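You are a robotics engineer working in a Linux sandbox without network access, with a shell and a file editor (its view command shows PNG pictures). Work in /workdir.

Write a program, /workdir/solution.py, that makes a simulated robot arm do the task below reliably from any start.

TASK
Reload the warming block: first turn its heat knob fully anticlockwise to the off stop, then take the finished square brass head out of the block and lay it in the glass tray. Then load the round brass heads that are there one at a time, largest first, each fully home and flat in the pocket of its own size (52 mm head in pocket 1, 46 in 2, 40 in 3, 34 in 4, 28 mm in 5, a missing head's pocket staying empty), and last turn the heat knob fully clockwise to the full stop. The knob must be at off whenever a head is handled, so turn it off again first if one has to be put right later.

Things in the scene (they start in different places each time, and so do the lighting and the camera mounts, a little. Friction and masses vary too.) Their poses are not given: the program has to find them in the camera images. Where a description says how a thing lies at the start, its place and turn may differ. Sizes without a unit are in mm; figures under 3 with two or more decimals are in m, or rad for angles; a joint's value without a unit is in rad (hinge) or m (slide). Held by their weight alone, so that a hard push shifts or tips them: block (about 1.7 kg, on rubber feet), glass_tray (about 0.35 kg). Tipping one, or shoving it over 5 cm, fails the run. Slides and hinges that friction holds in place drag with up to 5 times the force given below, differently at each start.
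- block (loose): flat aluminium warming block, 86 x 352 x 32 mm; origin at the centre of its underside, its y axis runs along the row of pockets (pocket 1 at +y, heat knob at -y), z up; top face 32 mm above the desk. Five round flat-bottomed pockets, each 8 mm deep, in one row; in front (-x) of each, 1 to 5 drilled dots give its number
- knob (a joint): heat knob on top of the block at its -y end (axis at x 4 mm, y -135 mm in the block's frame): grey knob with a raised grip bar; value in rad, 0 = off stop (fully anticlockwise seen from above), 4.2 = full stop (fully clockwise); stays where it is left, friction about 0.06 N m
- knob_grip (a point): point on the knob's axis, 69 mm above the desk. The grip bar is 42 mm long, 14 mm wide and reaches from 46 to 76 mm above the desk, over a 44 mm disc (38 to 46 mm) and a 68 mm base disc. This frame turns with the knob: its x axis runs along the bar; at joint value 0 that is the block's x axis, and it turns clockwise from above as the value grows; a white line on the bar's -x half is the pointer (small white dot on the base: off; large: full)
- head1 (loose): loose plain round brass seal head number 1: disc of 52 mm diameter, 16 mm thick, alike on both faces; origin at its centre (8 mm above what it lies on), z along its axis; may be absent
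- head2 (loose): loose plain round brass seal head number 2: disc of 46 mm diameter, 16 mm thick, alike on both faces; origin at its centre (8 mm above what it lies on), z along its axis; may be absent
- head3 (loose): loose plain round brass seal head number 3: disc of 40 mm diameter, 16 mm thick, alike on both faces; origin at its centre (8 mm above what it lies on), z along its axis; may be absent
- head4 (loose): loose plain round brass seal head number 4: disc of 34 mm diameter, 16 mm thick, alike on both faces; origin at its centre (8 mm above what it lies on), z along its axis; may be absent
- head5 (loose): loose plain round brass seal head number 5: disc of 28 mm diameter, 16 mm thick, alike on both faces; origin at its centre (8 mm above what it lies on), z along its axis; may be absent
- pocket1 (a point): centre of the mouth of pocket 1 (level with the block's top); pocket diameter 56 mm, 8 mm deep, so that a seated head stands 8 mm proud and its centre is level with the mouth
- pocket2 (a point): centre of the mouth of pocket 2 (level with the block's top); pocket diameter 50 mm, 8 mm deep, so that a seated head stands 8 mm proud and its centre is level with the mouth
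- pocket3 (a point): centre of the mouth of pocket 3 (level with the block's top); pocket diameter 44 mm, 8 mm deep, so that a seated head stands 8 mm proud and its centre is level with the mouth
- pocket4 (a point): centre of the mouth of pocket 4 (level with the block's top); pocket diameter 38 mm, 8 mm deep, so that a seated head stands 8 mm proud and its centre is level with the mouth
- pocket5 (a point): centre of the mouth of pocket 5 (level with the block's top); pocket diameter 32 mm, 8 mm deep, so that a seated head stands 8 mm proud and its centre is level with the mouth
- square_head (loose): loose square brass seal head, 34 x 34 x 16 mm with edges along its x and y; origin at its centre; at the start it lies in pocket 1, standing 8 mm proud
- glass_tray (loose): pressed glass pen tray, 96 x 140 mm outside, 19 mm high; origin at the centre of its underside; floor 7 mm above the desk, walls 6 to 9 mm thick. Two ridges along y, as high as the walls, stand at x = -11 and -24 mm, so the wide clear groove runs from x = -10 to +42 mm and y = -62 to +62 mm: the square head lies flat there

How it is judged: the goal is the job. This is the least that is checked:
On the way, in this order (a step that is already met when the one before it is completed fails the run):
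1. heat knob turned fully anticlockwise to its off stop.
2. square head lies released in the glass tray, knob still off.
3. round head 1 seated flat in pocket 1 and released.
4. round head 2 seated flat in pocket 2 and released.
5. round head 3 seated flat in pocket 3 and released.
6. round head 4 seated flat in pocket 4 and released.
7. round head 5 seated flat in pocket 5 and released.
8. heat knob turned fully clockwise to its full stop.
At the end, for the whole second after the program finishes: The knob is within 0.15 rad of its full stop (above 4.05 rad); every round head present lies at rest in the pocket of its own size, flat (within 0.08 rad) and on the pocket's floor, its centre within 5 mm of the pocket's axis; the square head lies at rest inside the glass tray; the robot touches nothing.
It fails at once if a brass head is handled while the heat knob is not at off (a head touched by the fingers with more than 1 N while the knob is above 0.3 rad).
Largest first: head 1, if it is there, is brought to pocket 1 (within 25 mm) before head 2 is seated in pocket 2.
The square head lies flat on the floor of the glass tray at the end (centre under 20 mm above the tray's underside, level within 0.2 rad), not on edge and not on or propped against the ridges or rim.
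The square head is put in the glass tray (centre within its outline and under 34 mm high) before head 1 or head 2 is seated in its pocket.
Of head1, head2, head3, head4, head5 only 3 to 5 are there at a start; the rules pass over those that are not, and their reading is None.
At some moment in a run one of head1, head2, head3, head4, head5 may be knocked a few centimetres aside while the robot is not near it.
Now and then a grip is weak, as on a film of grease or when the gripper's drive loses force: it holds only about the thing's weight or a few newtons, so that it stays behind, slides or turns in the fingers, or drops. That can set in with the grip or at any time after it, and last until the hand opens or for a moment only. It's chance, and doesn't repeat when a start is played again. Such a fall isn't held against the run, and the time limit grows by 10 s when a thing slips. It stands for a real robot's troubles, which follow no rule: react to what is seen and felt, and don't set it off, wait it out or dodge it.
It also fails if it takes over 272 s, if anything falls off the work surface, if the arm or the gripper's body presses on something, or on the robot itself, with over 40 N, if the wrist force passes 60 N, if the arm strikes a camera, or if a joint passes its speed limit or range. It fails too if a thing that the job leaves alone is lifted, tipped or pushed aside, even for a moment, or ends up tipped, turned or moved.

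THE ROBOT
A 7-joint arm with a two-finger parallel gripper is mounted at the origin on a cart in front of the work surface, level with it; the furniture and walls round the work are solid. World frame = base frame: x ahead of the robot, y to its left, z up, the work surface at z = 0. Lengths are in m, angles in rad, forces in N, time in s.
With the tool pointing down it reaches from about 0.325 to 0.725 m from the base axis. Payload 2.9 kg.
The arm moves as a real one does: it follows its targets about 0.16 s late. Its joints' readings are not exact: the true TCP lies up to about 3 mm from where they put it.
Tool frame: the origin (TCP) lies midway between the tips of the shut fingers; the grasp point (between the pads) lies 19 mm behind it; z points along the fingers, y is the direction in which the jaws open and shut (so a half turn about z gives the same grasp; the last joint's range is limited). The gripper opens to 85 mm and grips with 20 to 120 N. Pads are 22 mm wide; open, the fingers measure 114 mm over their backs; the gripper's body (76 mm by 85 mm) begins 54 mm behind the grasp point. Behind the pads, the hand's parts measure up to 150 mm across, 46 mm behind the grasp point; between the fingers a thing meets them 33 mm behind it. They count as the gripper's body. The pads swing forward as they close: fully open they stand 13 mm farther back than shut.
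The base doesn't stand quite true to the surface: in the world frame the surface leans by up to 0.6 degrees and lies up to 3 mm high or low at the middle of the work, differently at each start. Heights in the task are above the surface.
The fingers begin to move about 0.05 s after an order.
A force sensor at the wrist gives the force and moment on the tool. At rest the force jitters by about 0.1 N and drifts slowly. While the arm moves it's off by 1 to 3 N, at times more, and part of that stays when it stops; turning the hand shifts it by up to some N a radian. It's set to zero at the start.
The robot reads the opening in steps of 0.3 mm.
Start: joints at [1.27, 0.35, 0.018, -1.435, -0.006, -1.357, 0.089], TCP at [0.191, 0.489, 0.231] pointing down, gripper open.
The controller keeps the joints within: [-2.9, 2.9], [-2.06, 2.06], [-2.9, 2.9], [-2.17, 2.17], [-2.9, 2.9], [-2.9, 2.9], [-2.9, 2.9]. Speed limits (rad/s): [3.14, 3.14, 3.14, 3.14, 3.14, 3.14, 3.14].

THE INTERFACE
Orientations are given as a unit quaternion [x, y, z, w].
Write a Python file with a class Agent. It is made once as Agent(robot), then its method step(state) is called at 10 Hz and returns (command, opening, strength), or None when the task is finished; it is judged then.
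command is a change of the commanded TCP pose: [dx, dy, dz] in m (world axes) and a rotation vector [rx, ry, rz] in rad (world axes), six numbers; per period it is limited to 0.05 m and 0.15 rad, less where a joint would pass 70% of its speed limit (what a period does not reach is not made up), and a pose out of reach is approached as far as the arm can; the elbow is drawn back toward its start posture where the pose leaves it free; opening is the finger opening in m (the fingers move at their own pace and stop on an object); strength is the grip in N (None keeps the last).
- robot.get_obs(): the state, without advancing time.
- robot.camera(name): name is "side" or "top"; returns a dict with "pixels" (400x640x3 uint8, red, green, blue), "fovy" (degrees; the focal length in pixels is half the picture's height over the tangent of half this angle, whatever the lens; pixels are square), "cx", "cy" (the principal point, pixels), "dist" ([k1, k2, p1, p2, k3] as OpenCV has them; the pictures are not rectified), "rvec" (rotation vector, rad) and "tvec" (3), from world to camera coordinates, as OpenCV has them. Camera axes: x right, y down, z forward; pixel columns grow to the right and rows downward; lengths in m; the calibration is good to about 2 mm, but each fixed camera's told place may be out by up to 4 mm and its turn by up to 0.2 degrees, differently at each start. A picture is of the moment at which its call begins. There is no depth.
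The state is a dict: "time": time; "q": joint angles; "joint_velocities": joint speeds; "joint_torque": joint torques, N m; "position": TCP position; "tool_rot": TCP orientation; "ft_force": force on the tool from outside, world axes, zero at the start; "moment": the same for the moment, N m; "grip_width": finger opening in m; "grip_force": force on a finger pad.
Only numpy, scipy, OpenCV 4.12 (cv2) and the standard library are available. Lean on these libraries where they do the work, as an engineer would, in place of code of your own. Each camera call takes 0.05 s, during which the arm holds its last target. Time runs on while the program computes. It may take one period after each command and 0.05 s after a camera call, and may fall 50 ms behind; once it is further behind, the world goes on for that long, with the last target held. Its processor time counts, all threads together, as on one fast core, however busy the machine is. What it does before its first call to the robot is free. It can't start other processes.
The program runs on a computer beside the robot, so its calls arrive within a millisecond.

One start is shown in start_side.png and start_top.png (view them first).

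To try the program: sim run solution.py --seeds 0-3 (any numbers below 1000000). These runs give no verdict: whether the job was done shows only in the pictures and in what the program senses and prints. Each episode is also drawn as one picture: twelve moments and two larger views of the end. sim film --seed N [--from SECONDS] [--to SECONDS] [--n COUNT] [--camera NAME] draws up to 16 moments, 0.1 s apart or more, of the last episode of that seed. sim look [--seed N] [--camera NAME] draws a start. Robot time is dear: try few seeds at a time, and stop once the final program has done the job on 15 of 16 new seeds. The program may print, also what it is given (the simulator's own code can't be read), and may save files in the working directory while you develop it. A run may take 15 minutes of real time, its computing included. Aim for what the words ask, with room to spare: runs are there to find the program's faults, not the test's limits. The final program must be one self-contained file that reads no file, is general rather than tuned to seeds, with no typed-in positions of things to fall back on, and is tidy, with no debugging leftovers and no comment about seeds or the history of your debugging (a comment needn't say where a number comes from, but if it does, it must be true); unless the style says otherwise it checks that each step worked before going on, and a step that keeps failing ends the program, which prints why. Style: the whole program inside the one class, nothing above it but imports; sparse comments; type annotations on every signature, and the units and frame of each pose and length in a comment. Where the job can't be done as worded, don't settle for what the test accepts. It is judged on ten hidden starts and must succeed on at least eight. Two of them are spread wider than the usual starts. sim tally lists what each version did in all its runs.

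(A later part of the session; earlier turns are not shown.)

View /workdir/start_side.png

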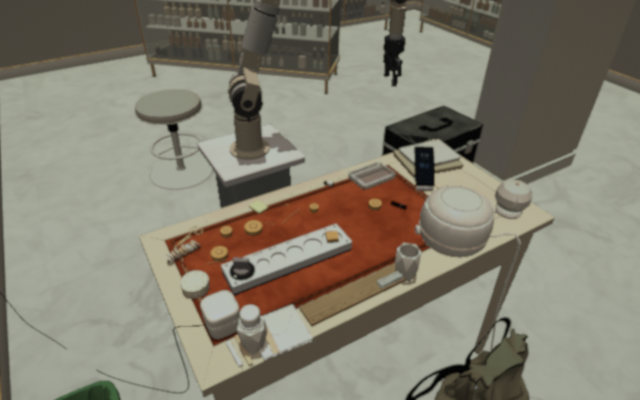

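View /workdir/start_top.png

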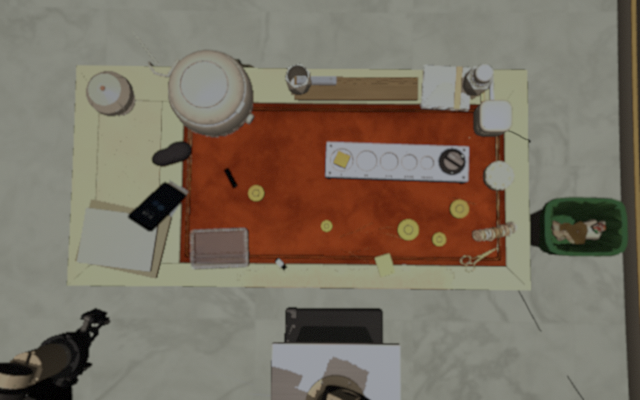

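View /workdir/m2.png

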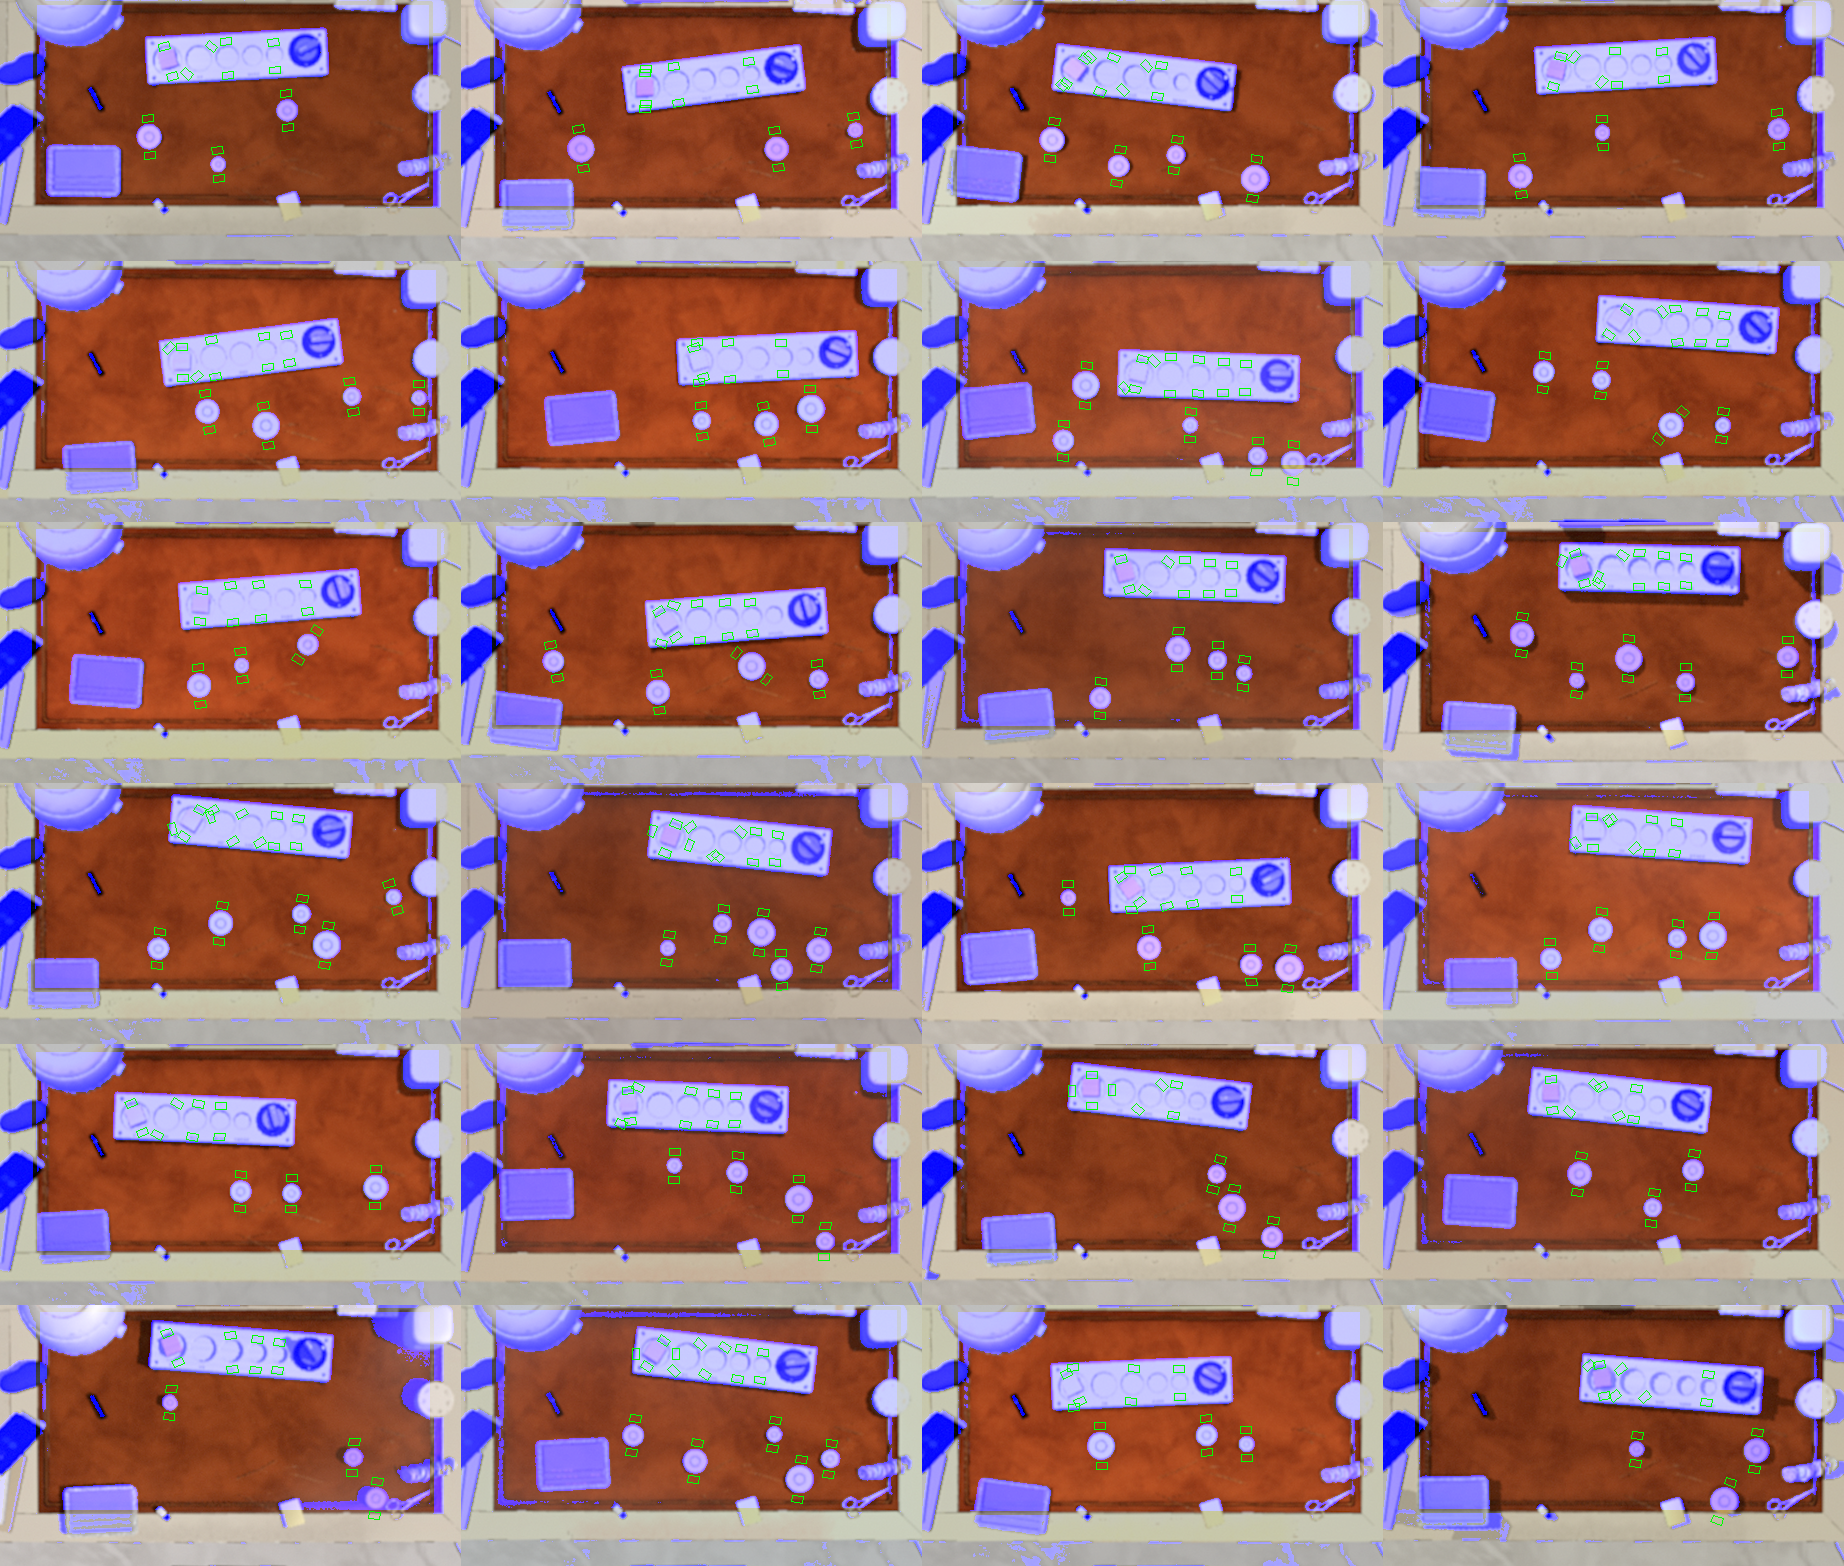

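```bash
cd /workdir; python3 - <<'E'
s=open('solution.py').read()
s=s.replace('''        block = np.all(np.abs(self.local(self.block, grid + xy)) < np.add(self.BLOCK_HALF, 0.008), axis=-1)
        things = self.clutter(xy, half, step) & (np.linalg.norm(grid, axis=-1) > own + 0.006)
        low = things & ~block if self.on_block(xy) else things.copy()
        high = things & ~block
''','''        off_block = (np.abs(self.local(self.block, grid + xy)) - self.BLOCK_HALF).max(axis=-1)
        high = self.clutter(xy, half, step) & (np.linalg.norm(grid, axis=-1) > own + 0.006) & (off_block > 0.014)
        low = high.copy() if self.on_block(xy) else high | (off_block < 0)
''')
s=s.replace('''(view[..., 2] < 0.2 * view[..., 0])
''','''(view[..., 2] < 0.2 * view[..., 0])
''')
s=s.replace('''        mask = ((within > 0.005) & ~mat) | ((beyond > 0.005) & odd)
''','''        dark = view[..., 0] < 0.25 * np.median(view[mat][:, 0])
        mask = ((within > 0.005) & (dark | ~mat)) | ((beyond > 0.005) & odd)
''')
open('solution.py','w').write(s)
E
cat solution.py dbg_tail.py > dbg.py; time sim run dbg.py --seeds 2
```

```text
seed 2: ran (107.07 s, 1.18 s of it while the program computed)
  peaks (forces smoothed over 0.04 s; joint_speed as a share of its limit): {'wrist_N': 19.03, 'joint_speed': 0.4}
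  printed:
    0.0 blk [ 602.7   16.6 -117.2] k2.20 0:[619 153] 1:[ 403 -204] 2:[481 201] 3:[429  68] 4:[451 -46]
    13.8 blk [ 603.3   16.6 -113.7] k-0.04 0:[619 153] 1:[ 403 -204] 2:[481 201] 3:[429  68] 4:[451 -46]
    22.6 s, moving the square head: it slipped from the fingers
    25.3 blk [ 603.2   16.6 -113.6] k-0.04 0:[615 149] 1:[ 403 -204] 2:[481 201] 3:[429  68] 4:[451 -47]
    42.0 blk [ 603.2   16.6 -113.7] 0:home[18.8 -9.8] 1:[ 403 -204] 2:[481 201] 3:[429  68] 4:[451 -46]
    49.4 s, moving head 1: a finger landed on something
    53.0 blk [ 603.2   16.6 -113.7] 0:home[18.8 -9.8] 1:[ 414 -207] 2:[481 201] 3:[428  68] 4:[451 -47]
    59.1 s, moving head 1: a finger landed on something
    62.8 blk [ 603.2   16.6 -113.8] 0:home[18.8 -9.8] 1:[ 426 -209] 2:[481 201] 3:[428  68] 4:[423 -12]
    68.9 s, moving head 1: a finger landed on something
    72.5 blk [ 603.2   16.6 -113.7] 0:home[18.8 -9.8] 1:[ 438 -212] 2:[481 201] 3:[428  68] 4:[423 -12]
    78.8 s, moving head 1: a finger landed on something
    82.5 blk [ 603.2   16.6 -113.7] 0:home[18.8 -9.8] 1:[ 449 -214] 2:[481 201] 3:[428  68] 4:[423 -12]
    89.0 s, moving head 1: a finger landed on something
    92.7 blk [ 603.2   16.6 -113.7] 0:home[18.8 -9.8] 1:[ 461 -217] 2:[481 201] 3:[429  68] 4:[423 -12]
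    102.0 s, moving head 1: the fingers closed to 15 mm
    105.7 blk [ 603.2   16.6 -113.9] 0:home[18.8 -9.8] 1:None 2:[481 201] 3:[428  68] 4:[423 -12]
    Stopped: moving head 1 keeps failing: the fingers closed to 15 mm
    log 1799226328128056512 warp [-3.7  0.5 -1.  -1.   0.3  0. ] trim [ 0.6 -1.  -4.6]
seed 2 drawn, picture: /workdir/pics/film_28_2.png
1 run

real	1m46.308s
user	0m0.032s
sys	0m0.009s
```

```bash
cd /workdir; cat > pl.py <<'E'
import pickle,sys,numpy as np,glob
np.set_printoptions(precision=1,suppress=True,linewidth=200,floatmode='fixed')
f=glob.glob(f'logs/*{sys.argv[1]}.pkl')[0]
for l in pickle.load(open(f,'rb')):
    if len(sys.argv)>2 and not float(sys.argv[2])<=l['time']<=float(sys.argv[3]): continue
    q=l['tool_rot']
    print(f"{l['time']:.1f} {l['tag'][-18:]:18s} p{l['position']*1e3} e{(l['position']-l['cmd'])*1e3} y{l['yaw']:.2f} F{l['ft_force']} M{l['moment']*100} w{l['open']*1e3:.0f} {l['grip_width']*1e3:.1f} g{l['grip_force']:.0f}")
E
python3 pl.py 6512 17.5 23; echo; python3 pl.py 6512 45.5 50.5
```

View /workdir/pics/film_28_2.png

```text
17.6 d/pick/touch/touch p[615.4 152.4  53.2] e[-0.4  0.3  3.2] y0.92 F[ 0.2 -0.2  0.0] M[ 1.4  0.3 -0.7] w0 0.0 g0
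17.7 d/pick/touch/touch p[615.3 152.5  51.9] e[-0.4  0.3  3.1] y0.92 F[-0.1 -0.2 -0.2] M[ 1.3  0.5 -0.3] w0 0.0 g0
17.8 d/pick/touch/touch p[615.4 152.5  50.8] e[-0.4  0.4  3.2] y0.92 F[-0.2 -0.1 -0.0] M[-0.0 -0.1 -0.3] w0 0.0 g0
17.9 d/pick/touch/touch p[615.4 152.5  49.5] e[-0.4  0.4  3.1] y0.92 F[-0.1 -0.0 -0.1] M[2.2 1.5 1.1] w0 0.0 g0
18.0 d/pick/touch/touch p[615.4 152.1  48.4] e[-0.3  0.0  3.2] y0.92 F[-0.1 -0.1  0.2] M[-0.9 -0.1  0.9] w0 0.0 g0
18.1 d/pick/touch/touch p[615.4 152.1  47.1] e[-0.3  0.0  3.1] y0.92 F[ 0.0 -0.0  0.2] M[ 0.5  1.1 -0.4] w0 0.0 g0
18.2 d/pick/touch/touch p[615.5 151.9  46.0] e[-0.2 -0.2  3.2] y0.92 F[ 0.3 -0.2  0.2] M[-0.6 -0.5  0.7] w0 0.0 g0
18.3 d/pick/touch/touch p[615.5 151.9  44.8] e[-0.2 -0.2  3.2] y0.92 F[0.2 0.1 0.4] M[ 0.1  1.4 -0.0] w0 0.0 g0
18.4 d/pick/touch/touch p[615.5 152.0  43.5] e[-0.2 -0.1  3.1] y0.92 F[ 0.2 -0.1  0.3] M[ 1.4  1.8 -0.2] w0 0.0 g0
18.5 d/pick/touch/touch p[615.5 152.1  42.4] e[-0.2 -0.1  3.2] y0.92 F[0.0 0.1 0.1] M[ 0.6 -0.1  1.3] w0 0.0 g0
18.6 d/pick/touch/touch p[615.6 151.7  41.2] e[-0.2 -0.4  3.2] y0.92 F[-0.0  0.1  0.1] M[ 0.7 -0.3  1.0] w0 0.0 g0
18.7 d/pick/touch/touch p[615.6 151.7  40.0] e[-0.2 -0.5  3.2] y0.92 F[ 0.3 -0.1  0.1] M[0.5 0.5 0.2] w0 0.0 g0
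18.8 ove_head/pick/move p[615.6 151.6  39.0] e[-0.1 -0.5 -3.0] y0.92 F[-0.3  0.6  3.2] M[11.6  8.4  1.0] w0 0.0 g2
18.9 ove_head/pick/wait p[615.6 151.6  39.0] e[-0.1 -0.5 -3.0] y0.92 F[-0.5  1.0  4.7] M[19.9 11.3  0.9] w48 0.0 g2
19.0 ove_head/pick/wait p[616.8 150.5  39.2] e[ 1.1 -1.6 -2.8] y0.92 F[ 1.9 -0.5  3.1] M[-17.1 -38.8   0.2] w48 5.9 g1
19.1 ove_head/pick/wait p[617.2 147.4  39.2] e[ 1.5 -4.8 -2.8] y0.92 F[2.1 0.4 2.6] M[  6.0 -44.3  -2.5] w48 20.8 g1
19.2 ove_head/pick/wait p[614.8 145.0  38.9] e[-0.9 -7.1 -3.1] y0.92 F[ 0.1 -1.3  0.3] M[-8.7 -0.4  1.3] w48 35.6 g0
19.3 e_head/pick/settle p[613.5 149.9  38.8] e[-2.2 -2.3 -3.2] y0.92 F[0.0 0.3 0.2] M[ 6.1  0.9 -1.5] w48 47.8 g0
19.4 e_head/pick/settle p[612.3 154.8  38.8] e[-3.5  2.7 -3.2] y0.92 F[-0.2  1.5 -0.7] M[13.5  3.8 -1.4] w48 48.1 g0
19.5 e_head/pick/settle p[613.0 154.2  39.0] e[-2.7  2.1 -3.0] y0.92 F[ 0.0 -0.1 -0.4] M[0.6 1.6 0.3] w48 48.1 g0
19.6 e_head/pick/settle p[613.5 153.4  39.8] e[-2.2  1.3 -2.2] y0.92 F[-0.2 -0.2 -0.1] M[ 0.1 -0.4 -0.3] w48 48.1 g0
19.7 e_head/pick/settle p[613.5 153.9  40.5] e[-2.2  1.7 -1.5] y0.92 F[-0.2 -0.3 -0.1] M[ 1.3 -0.4  0.2] w48 48.1 g0
19.8 e_head/pick/settle p[613.9 154.6  41.2] e[-1.8  2.5 -0.8] y0.92 F[ 0.0 -0.3  0.1] M[ 0.0  0.0 -0.8] w48 48.1 g0
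19.9 e_head/pick/settle p[614.1 155.8  41.7] e[-1.7  3.6 -0.3] y0.92 F[-0.3 -0.1  0.0] M[ 0.3 -0.5 -0.5] w48 48.1 g0
20.0 e_head/pick/settle p[614.3 155.7  42.0] e[-1.5  3.6 -0.0] y0.92 F[ 0.0 -0.1 -0.2] M[ 0.9  0.2 -0.4] w48 48.1 g0
20.1 e_head/pick/settle p[614.4 155.9  42.1] e[-1.4  3.8  0.1] y0.92 F[-0.0 -0.1 -0.2] M[ 2.1 -0.4 -0.0] w48 48.1 g0
20.2 e_head/pick/settle p[614.5 155.8  42.2] e[-1.3  3.7  0.2] y0.92 F[-0.2 -0.1 -0.2] M[-0.3 -0.6 -0.4] w48 48.1 g0
20.3 e_head/pick/settle p[614.4 156.0  42.2] e[-1.3  3.9  0.2] y0.92 F[-0.2 -0.0 -0.5] M[ 0.4  1.0 -0.0] w48 48.1 g0
20.4 e_head/pick/settle p[614.5 156.0  42.2] e[-1.2  3.8  0.2] y0.92 F[-0.2 -0.1 -0.3] M[ 0.1  1.4 -0.8] w48 48.1 g0
20.5 e_head/pick/settle p[614.6 155.9  42.3] e[-1.2  3.8  0.3] y0.92 F[ 0.0 -0.1 -0.3] M[-0.9 -0.8 -0.5] w48 48.1 g0
20.6 e_head/pick/settle p[614.8 155.7  42.3] e[-1.0  3.6  0.3] y0.92 F[-0.1  0.1 -0.5] M[2.3 0.5 0.8] w48 48.1 g0
20.7 e_head/pick/settle p[615.3 153.8  42.3] e[-0.4  1.7  0.3] y0.92 F[ 0.2  0.2 -0.2] M[1.1 1.0 0.9] w48 48.1 g0
20.8 e_head/pick/settle p[615.8 152.0  42.3] e[ 0.1 -0.1  0.3] y0.92 F[-0.0 -0.1 -0.2] M[ 1.0 -0.0 -2.0] w48 48.1 g0
20.9 ve_head/pick/lower p[616.1 150.8  42.4] e[ 0.4 -1.3  2.9] y0.92 F[-0.1 -0.3  0.0] M[-0.3 -0.4  0.1] w48 48.1 g0
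21.0 ve_head/pick/lower p[616.3 150.2  42.4] e[ 0.5 -2.0  5.4] y0.92 F[ 0.1 -0.2 -0.1] M[ 1.0  0.7 -0.7] w48 48.1 g0
21.1 ve_head/pick/lower p[616.4 149.9  42.4] e[ 0.7 -2.2  7.9] y0.92 F[-0.1  0.1 -0.0] M[0.4 1.6 0.0] w48 48.1 g0
21.2 ve_head/pick/lower p[617.9 150.4  42.4] e[ 2.2 -1.7 10.4] y0.92 F[-0.4 -0.0  0.1] M[ 0.1 -1.2 -1.6] w48 48.1 g0
21.3 ve_head/pick/lower p[619.2 150.9  41.5] e[ 3.5 -1.2 10.1] y0.92 F[-0.2  0.2  0.2] M[0.1 0.1 1.3] w48 48.1 g0
21.4 ve_head/pick/lower p[618.8 150.9  37.9] e[ 3.0 -1.2  6.5] y0.92 F[ 0.1  0.0 -0.2] M[ 2.3  0.7 -0.0] w48 48.1 g0
21.5 e_head/pick/settle p[617.7 150.7  34.8] e[ 1.9 -1.4  3.4] y0.92 F[-0.1 -0.2  0.1] M[-0.3  0.1  0.2] w48 48.1 g0
21.6 e_head/pick/settle p[617.1 150.5  33.1] e[ 1.3 -1.6  1.7] y0.92 F[-0.2 -0.3  0.0] M[ 1.5  0.3 -0.0] w48 48.1 g0
21.7 e_head/pick/settle p[616.7 150.5  32.3] e[ 0.9 -1.7  0.9] y0.92 F[-0.1 -0.2  0.4] M[-0.4  0.8  0.1] w48 48.1 g0
21.8 ove_head/pick/wait p[616.5 150.4  31.9] e[ 0.7 -1.8  0.5] y0.92 F[-0.0 -0.3  0.2] M[ 0.9 -0.7  1.3] w0 48.1 g0
21.9 ove_head/pick/wait p[616.3 150.4  31.6] e[ 0.6 -1.8  0.2] y0.92 F[ 0.1 -0.6  0.3] M[ 0.1  0.6 -1.8] w0 42.2 g0
22.0 ove_head/pick/wait p[616.2 150.7  31.9] e[ 0.5 -1.5  0.5] y0.92 F[-0.7  1.3  7.3] M[41.8 19.4 -0.7] w0 32.1 g53
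22.1 ove_head/pick/wait p[616.2 150.6  31.9] e[ 0.5 -1.6  0.5] y0.92 F[-0.6  1.9  6.2] M[47.9 24.3  0.0] w0 32.1 g53
22.2 ve_head/carry/move p[616.2 150.6  31.9] e[ 0.5 -1.5 -4.3] y0.92 F[-0.4  1.2  6.0] M[29.6 14.5  0.9] w0 32.1 g53
22.3 ve_head/carry/move p[616.2 150.6  31.9] e[  0.5  -1.5 -13.9] y0.92 F[-0.4  1.1  6.0] M[27.2 14.4  0.7] w0 32.1 g53
22.4 ve_head/carry/move p[616.2 150.6  31.8] e[  0.4  -1.6 -23.6] y0.92 F[1.3 1.8 4.6] M[ 40.7 -17.3   0.2] w0 32.1 g53
22.5 ve_head/carry/move p[610.9 148.2  33.8] e[ -4.8  -3.9 -31.3] y0.92 F[-3.0 -0.6 -2.2] M[-1.2 27.5 -1.0] w0 33.6 g11
22.6 lease/release/wait p[613.2 148.6  45.0] e[ 0.0  0.0 -2.0] y0.92 F[ 0.6 -1.2 -0.1] M[ 0.8 -0.8 -0.5] w35 25.8 g0
22.7 lease/release/wait p[615.7 149.0  54.9] e[2.6 0.4 7.8] y0.92 F[0.2 0.1 1.7] M[ 0.8 -1.6 -1.0] w35 23.8 g0
22.8 lease/release/wait p[616.3 148.9  53.8] e[3.1 0.3 6.8] y0.92 F[-0.2 -0.1  0.5] M[ 0.1 -2.0 -1.2] w35 34.7 g0
22.9 recover/look/move  p[615.6 147.9  51.4] e[ 2.4 -0.7 -3.5] y0.92 F[-0.2 -0.2 -0.1] M[-0.3  2.5  0.5] w35 34.7 g0
23.0 recover/look/move  p[614.9 147.0  50.4] e[  1.8  -1.6 -20.3] y0.92 F[-0.3 -0.1 -0.1] M[-0.7  0.4  1.0] w35 34.7 g0

45.5 d/pick/touch/touch p[ 401.4 -206.7   26.7] e[ 1.2 -1.5  3.1] y1.46 F[ 0.2 -0.4 -0.1] M[ 1.4 -1.0 -1.1] w0 0.0 g0
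45.6 d/pick/touch/touch p[ 401.2 -206.8   25.5] e[ 1.1 -1.5  3.1] y1.46 F[-0.0 -0.3  0.1] M[ 0.9 -0.1  0.6] w0 0.0 g0
45.8 d/pick/touch/touch p[ 401.1 -206.8   24.2] e[ 0.9 -1.6  3.0] y1.46 F[-0.0 -0.1 -0.3] M[ 1.2 -0.4 -0.6] w0 0.0 g0
45.9 d/pick/touch/touch p[ 400.9 -207.2   23.0] e[ 0.7 -2.0  3.0] y1.46 F[-0.2 -0.0  0.0] M[ 0.9 -0.6  0.6] w0 0.0 g0
46.0 d/pick/touch/touch p[ 400.7 -207.4   21.8] e[ 0.6 -2.2  3.0] y1.46 F[-0.0  0.0 -0.1] M[-1.2 -0.3  0.7] w0 0.0 g0
46.0 d/pick/touch/touch p[ 400.7 -207.5   20.6] e[ 0.5 -2.3  3.0] y1.46 F[ 0.0 -0.3 -0.1] M[ 0.7 -0.4  1.4] w0 0.0 g0
46.1 d/pick/touch/touch p[ 400.7 -207.5   19.4] e[ 0.5 -2.3  3.0] y1.46 F[ 0.1 -0.1  0.2] M[-0.4  0.7 -0.2] w0 0.0 g0
46.2 d/pick/touch/touch p[ 400.7 -207.6   18.2] e[ 0.5 -2.3  3.0] y1.46 F[-0.1 -0.1 -0.0] M[-0.2  1.0  0.6] w0 0.0 g0
46.4 d/pick/touch/touch p[ 400.7 -207.6   17.0] e[ 0.5 -2.4  3.0] y1.46 F[ 0.1 -0.1 -0.2] M[ 0.1  1.9 -0.2] w0 0.0 g0
46.5 d/pick/touch/touch p[ 400.6 -207.6   15.8] e[ 0.5 -2.4  3.0] y1.46 F[-0.0 -0.2  0.1] M[ 0.6 -1.6  0.5] w0 0.0 g0
46.5 d/pick/touch/touch p[ 400.7 -207.6   14.6] e[ 0.5 -2.3  3.0] y1.46 F[ 0.0  0.0 -0.2] M[ 1.0 -0.6  0.8] w0 0.0 g0
46.6 d/pick/touch/touch p[ 400.6 -207.6   13.4] e[ 0.5 -2.3  3.0] y1.46 F[-0.0  0.1 -0.3] M[-0.7  0.3  0.8] w0 0.0 g0
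46.8 ove_head/pick/move p[ 400.6 -207.6   12.5] e[ 0.5 -2.4 -3.0] y1.46 F[-0.1  0.3  3.2] M[8.9 3.2 0.2] w0 0.0 g1
46.9 ove_head/pick/wait p[ 400.6 -207.6   12.4] e[ 0.5 -2.4 -3.1] y1.46 F[-1.3  1.8 11.0] M[35.4 18.9  0.5] w66 0.0 g6
47.0 ove_head/pick/wait p[ 400.8 -208.0   12.6] e[ 0.7 -2.7 -2.9] y1.46 F[-0.6  0.9 13.8] M[27.0 21.1 -0.6] w66 5.9 g7
47.0 ove_head/pick/wait p[ 399.0 -208.6   12.6] e[-1.1 -3.4 -2.9] y1.46 F[-0.8 -0.0  8.0] M[ 5.3 24.7  0.4] w66 20.8 g4
47.1 ove_head/pick/wait p[ 398.8 -209.3   12.2] e[-1.3 -4.1 -3.3] y1.46 F[-0.5 -0.1 -0.3] M[1.3 1.3 0.2] w66 35.6 g0
47.2 e_head/pick/settle p[ 399.3 -209.3   12.6] e[-0.8 -4.1 -2.9] y1.46 F[-0.2  0.0 -0.3] M[ 0.6 -0.5 -0.7] w66 50.8 g0
47.4 e_head/pick/settle p[ 400.0 -208.5   13.6] e[-0.1 -3.2 -1.9] y1.46 F[-0.1 -0.5 -0.2] M[-0.3  1.1  0.6] w66 65.0 g0
47.5 e_head/pick/settle p[ 400.8 -207.5   14.4] e[ 0.6 -2.3 -1.1] y1.46 F[ 0.0 -0.2  0.2] M[-1.1  0.2  0.2] w66 65.9 g0
47.5 e_head/pick/settle p[ 401.4 -206.0   14.9] e[ 1.2 -0.8 -0.6] y1.46 F[-0.1  0.2  0.1] M[ 3.0 -0.9 -0.9] w66 65.9 g0
47.6 e_head/pick/settle p[ 401.1 -206.5   15.2] e[ 1.0 -1.2 -0.3] y1.46 F[-0.2 -0.1 -0.0] M[-0.7  1.5 -0.2] w66 65.9 g0
47.8 e_head/pick/settle p[ 401.0 -206.9   15.3] e[ 0.9 -1.7 -0.2] y1.46 F[-0.3 -0.3 -0.1] M[-0.1  0.6  0.3] w66 65.9 g0
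47.9 e_head/pick/settle p[ 400.8 -207.2   15.4] e[ 0.7 -2.0 -0.1] y1.46 F[0.0 0.0 0.0] M[ 1.6  1.7 -0.1] w66 65.9 g0
48.0 e_head/pick/settle p[ 400.7 -207.5   15.5] e[ 0.6 -2.2 -0.0] y1.46 F[-0.0  0.0 -0.2] M[-0.5  0.1  0.2] w66 65.9 g0
48.0 e_head/pick/settle p[ 400.6 -207.6   15.5] e[ 0.5 -2.3 -0.0] y1.46 F[ 0.1  0.1 -0.0] M[ 1.2 -0.5  0.4] w66 65.9 g0
48.1 e_head/pick/settle p[ 400.6 -207.6   15.5] e[ 0.5 -2.4 -0.0] y1.46 F[ 0.2 -0.1 -0.1] M[-0.2  1.1  0.8] w66 65.9 g0
48.2 e_head/pick/settle p[ 400.6 -207.6   15.5] e[ 0.4 -2.4 -0.0] y1.46 F[ 0.1  0.0 -0.2] M[ 0.8 -0.2 -0.3] w66 65.9 g0
48.4 e_head/pick/settle p[ 400.5 -207.6   15.5] e[ 0.4 -2.3 -0.0] y1.46 F[ 0.2 -0.0 -0.1] M[-0.1  0.5  1.6] w66 65.9 g0
48.5 e_head/pick/settle p[ 400.4 -207.4   15.5] e[ 0.3 -2.1 -0.0] y1.46 F[ 0.2  0.0 -0.0] M[ 0.8 -0.6 -0.8] w66 65.9 g0
48.5 e_head/pick/settle p[ 400.3 -207.0   15.5] e[ 0.2 -1.7 -0.0] y1.46 F[ 0.2 -0.1  0.1] M[-0.7  1.1  0.4] w66 65.9 g0
48.6 e_head/pick/settle p[ 400.2 -206.7   15.5] e[ 0.1 -1.4  0.0] y1.46 F[ 0.1  0.1 -0.2] M[-1.1  0.4 -0.3] w66 65.9 g0
48.8 ve_head/pick/lower p[ 400.1 -206.4   15.5] e[-0.0 -1.1  2.5] y1.46 F[ 0.2 -0.0 -0.1] M[ 0.8 -0.8  0.4] w66 65.9 g0
48.9 ve_head/pick/lower p[ 399.9 -206.0   15.3] e[-0.2 -0.7  4.8] y1.46 F[ 0.1  0.1 -0.2] M[ 1.9 -0.4 -0.2] w66 65.9 g0
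49.0 ve_head/pick/lower p[ 400.5 -206.1   14.9] e[ 0.4 -0.9  6.9] y1.46 F[-0.0  0.3 -0.1] M[-0.6 -0.7  0.1] w66 65.9 g0
49.0 ve_head/pick/lower p[ 401.4 -206.4   14.2] e[ 1.2 -1.2  8.7] y1.46 F[-0.0 -0.0  0.2] M[0.1 0.2 0.4] w66 65.9 g0
49.1 ve_head/pick/lower p[ 401.3 -206.4   11.5] e[ 1.2 -1.1  8.5] y1.46 F[ 0.2  0.3 -0.0] M[ 1.3 -0.3  1.0] w66 65.9 g0
49.2 ve_head/pick/lower p[ 401.0 -206.4    8.3] e[ 0.9 -1.1  6.0] y1.46 F[-0.2 -0.0 -0.0] M[ 0.7 -0.4  0.1] w66 65.9 g0
49.4 lease/release/wait p[ 400.9 -206.4    5.6] e[ 0.0  0.0 -2.0] y1.46 F[-0.7  1.2  8.6] M[ 23.3 -16.1   5.4] w75 65.9 g5
49.5 lease/release/wait p[ 400.1 -206.3    4.6] e[-0.8  0.1 -3.0] y1.46 F[ 0.1 -0.4 -1.7] M[-1.5 -1.0  0.6] w75 71.9 g0
49.5 lease/release/wait p[ 400.2 -206.6    4.5] e[-0.7 -0.3 -3.1] y1.46 F[ 0.4 -0.2 -0.9] M[-1.7 -0.9 -0.2] w75 74.8 g0
49.6 recover/look/move  p[ 399.0 -206.3    4.6] e[-1.9  0.1 -8.7] y1.46 F[-0.1  0.5 -0.4] M[0.4 1.0 0.6] w75 74.8 g0
49.8 recover/look/move  p[ 397.9 -206.0    4.7] e[ -3.0   0.4 -20.0] y1.46 F[-0.2  0.1 -0.5] M[0.7 0.3 0.1] w75 74.8 g0
49.9 recover/look/move  p[ 398.3 -206.1    9.0] e[ -2.6   0.2 -32.8] y1.46 F[-0.2  0.1 -0.9] M[ 0.3 -1.5  0.1] w75 74.8 g0
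50.0 recover/look/move  p[ 399.6 -206.5   18.9] e[ -1.3  -0.1 -39.9] y1.46 F[ 0.5 -0.2 -0.4] M[0.5 0.7 0.2] w75 74.8 g0
50.0 recover/look/move  p[ 400.8 -206.4   33.1] e[ -0.1  -0.1 -42.8] y1.46 F[ 0.4 -0.9 -1.3] M[0.9 0.9 1.9] w75 74.8 g0
50.1 recover/look/move  p[ 401.1 -206.5   49.0] e[  0.2  -0.1 -43.9] y1.46 F[ 0.5 -0.1 -0.3] M[-0.2  0.7 -0.3] w75 74.8 g0
50.2 recover/look/move  p[ 401.2 -206.6   65.7] e[  0.3  -0.2 -38.6] y1.46 F[-0.0 -0.6 -0.4] M[0.6 0.1 0.1] w75 74.8 g0
50.4 recover/look/move  p[ 401.4 -206.8   82.1] e[  0.5  -0.4 -27.9] y1.46 F[ 0.2 -0.4  1.2] M[-0.2 -1.8  0.8] w75 74.8 g0
50.5 recover/look/move  p[ 401.4 -206.8   95.4] e[ -3.5  -6.9 -15.8] y1.46 F[0.5 0.2 0.2] M[1.3 0.4 1.1] w75 74.8 g0
```

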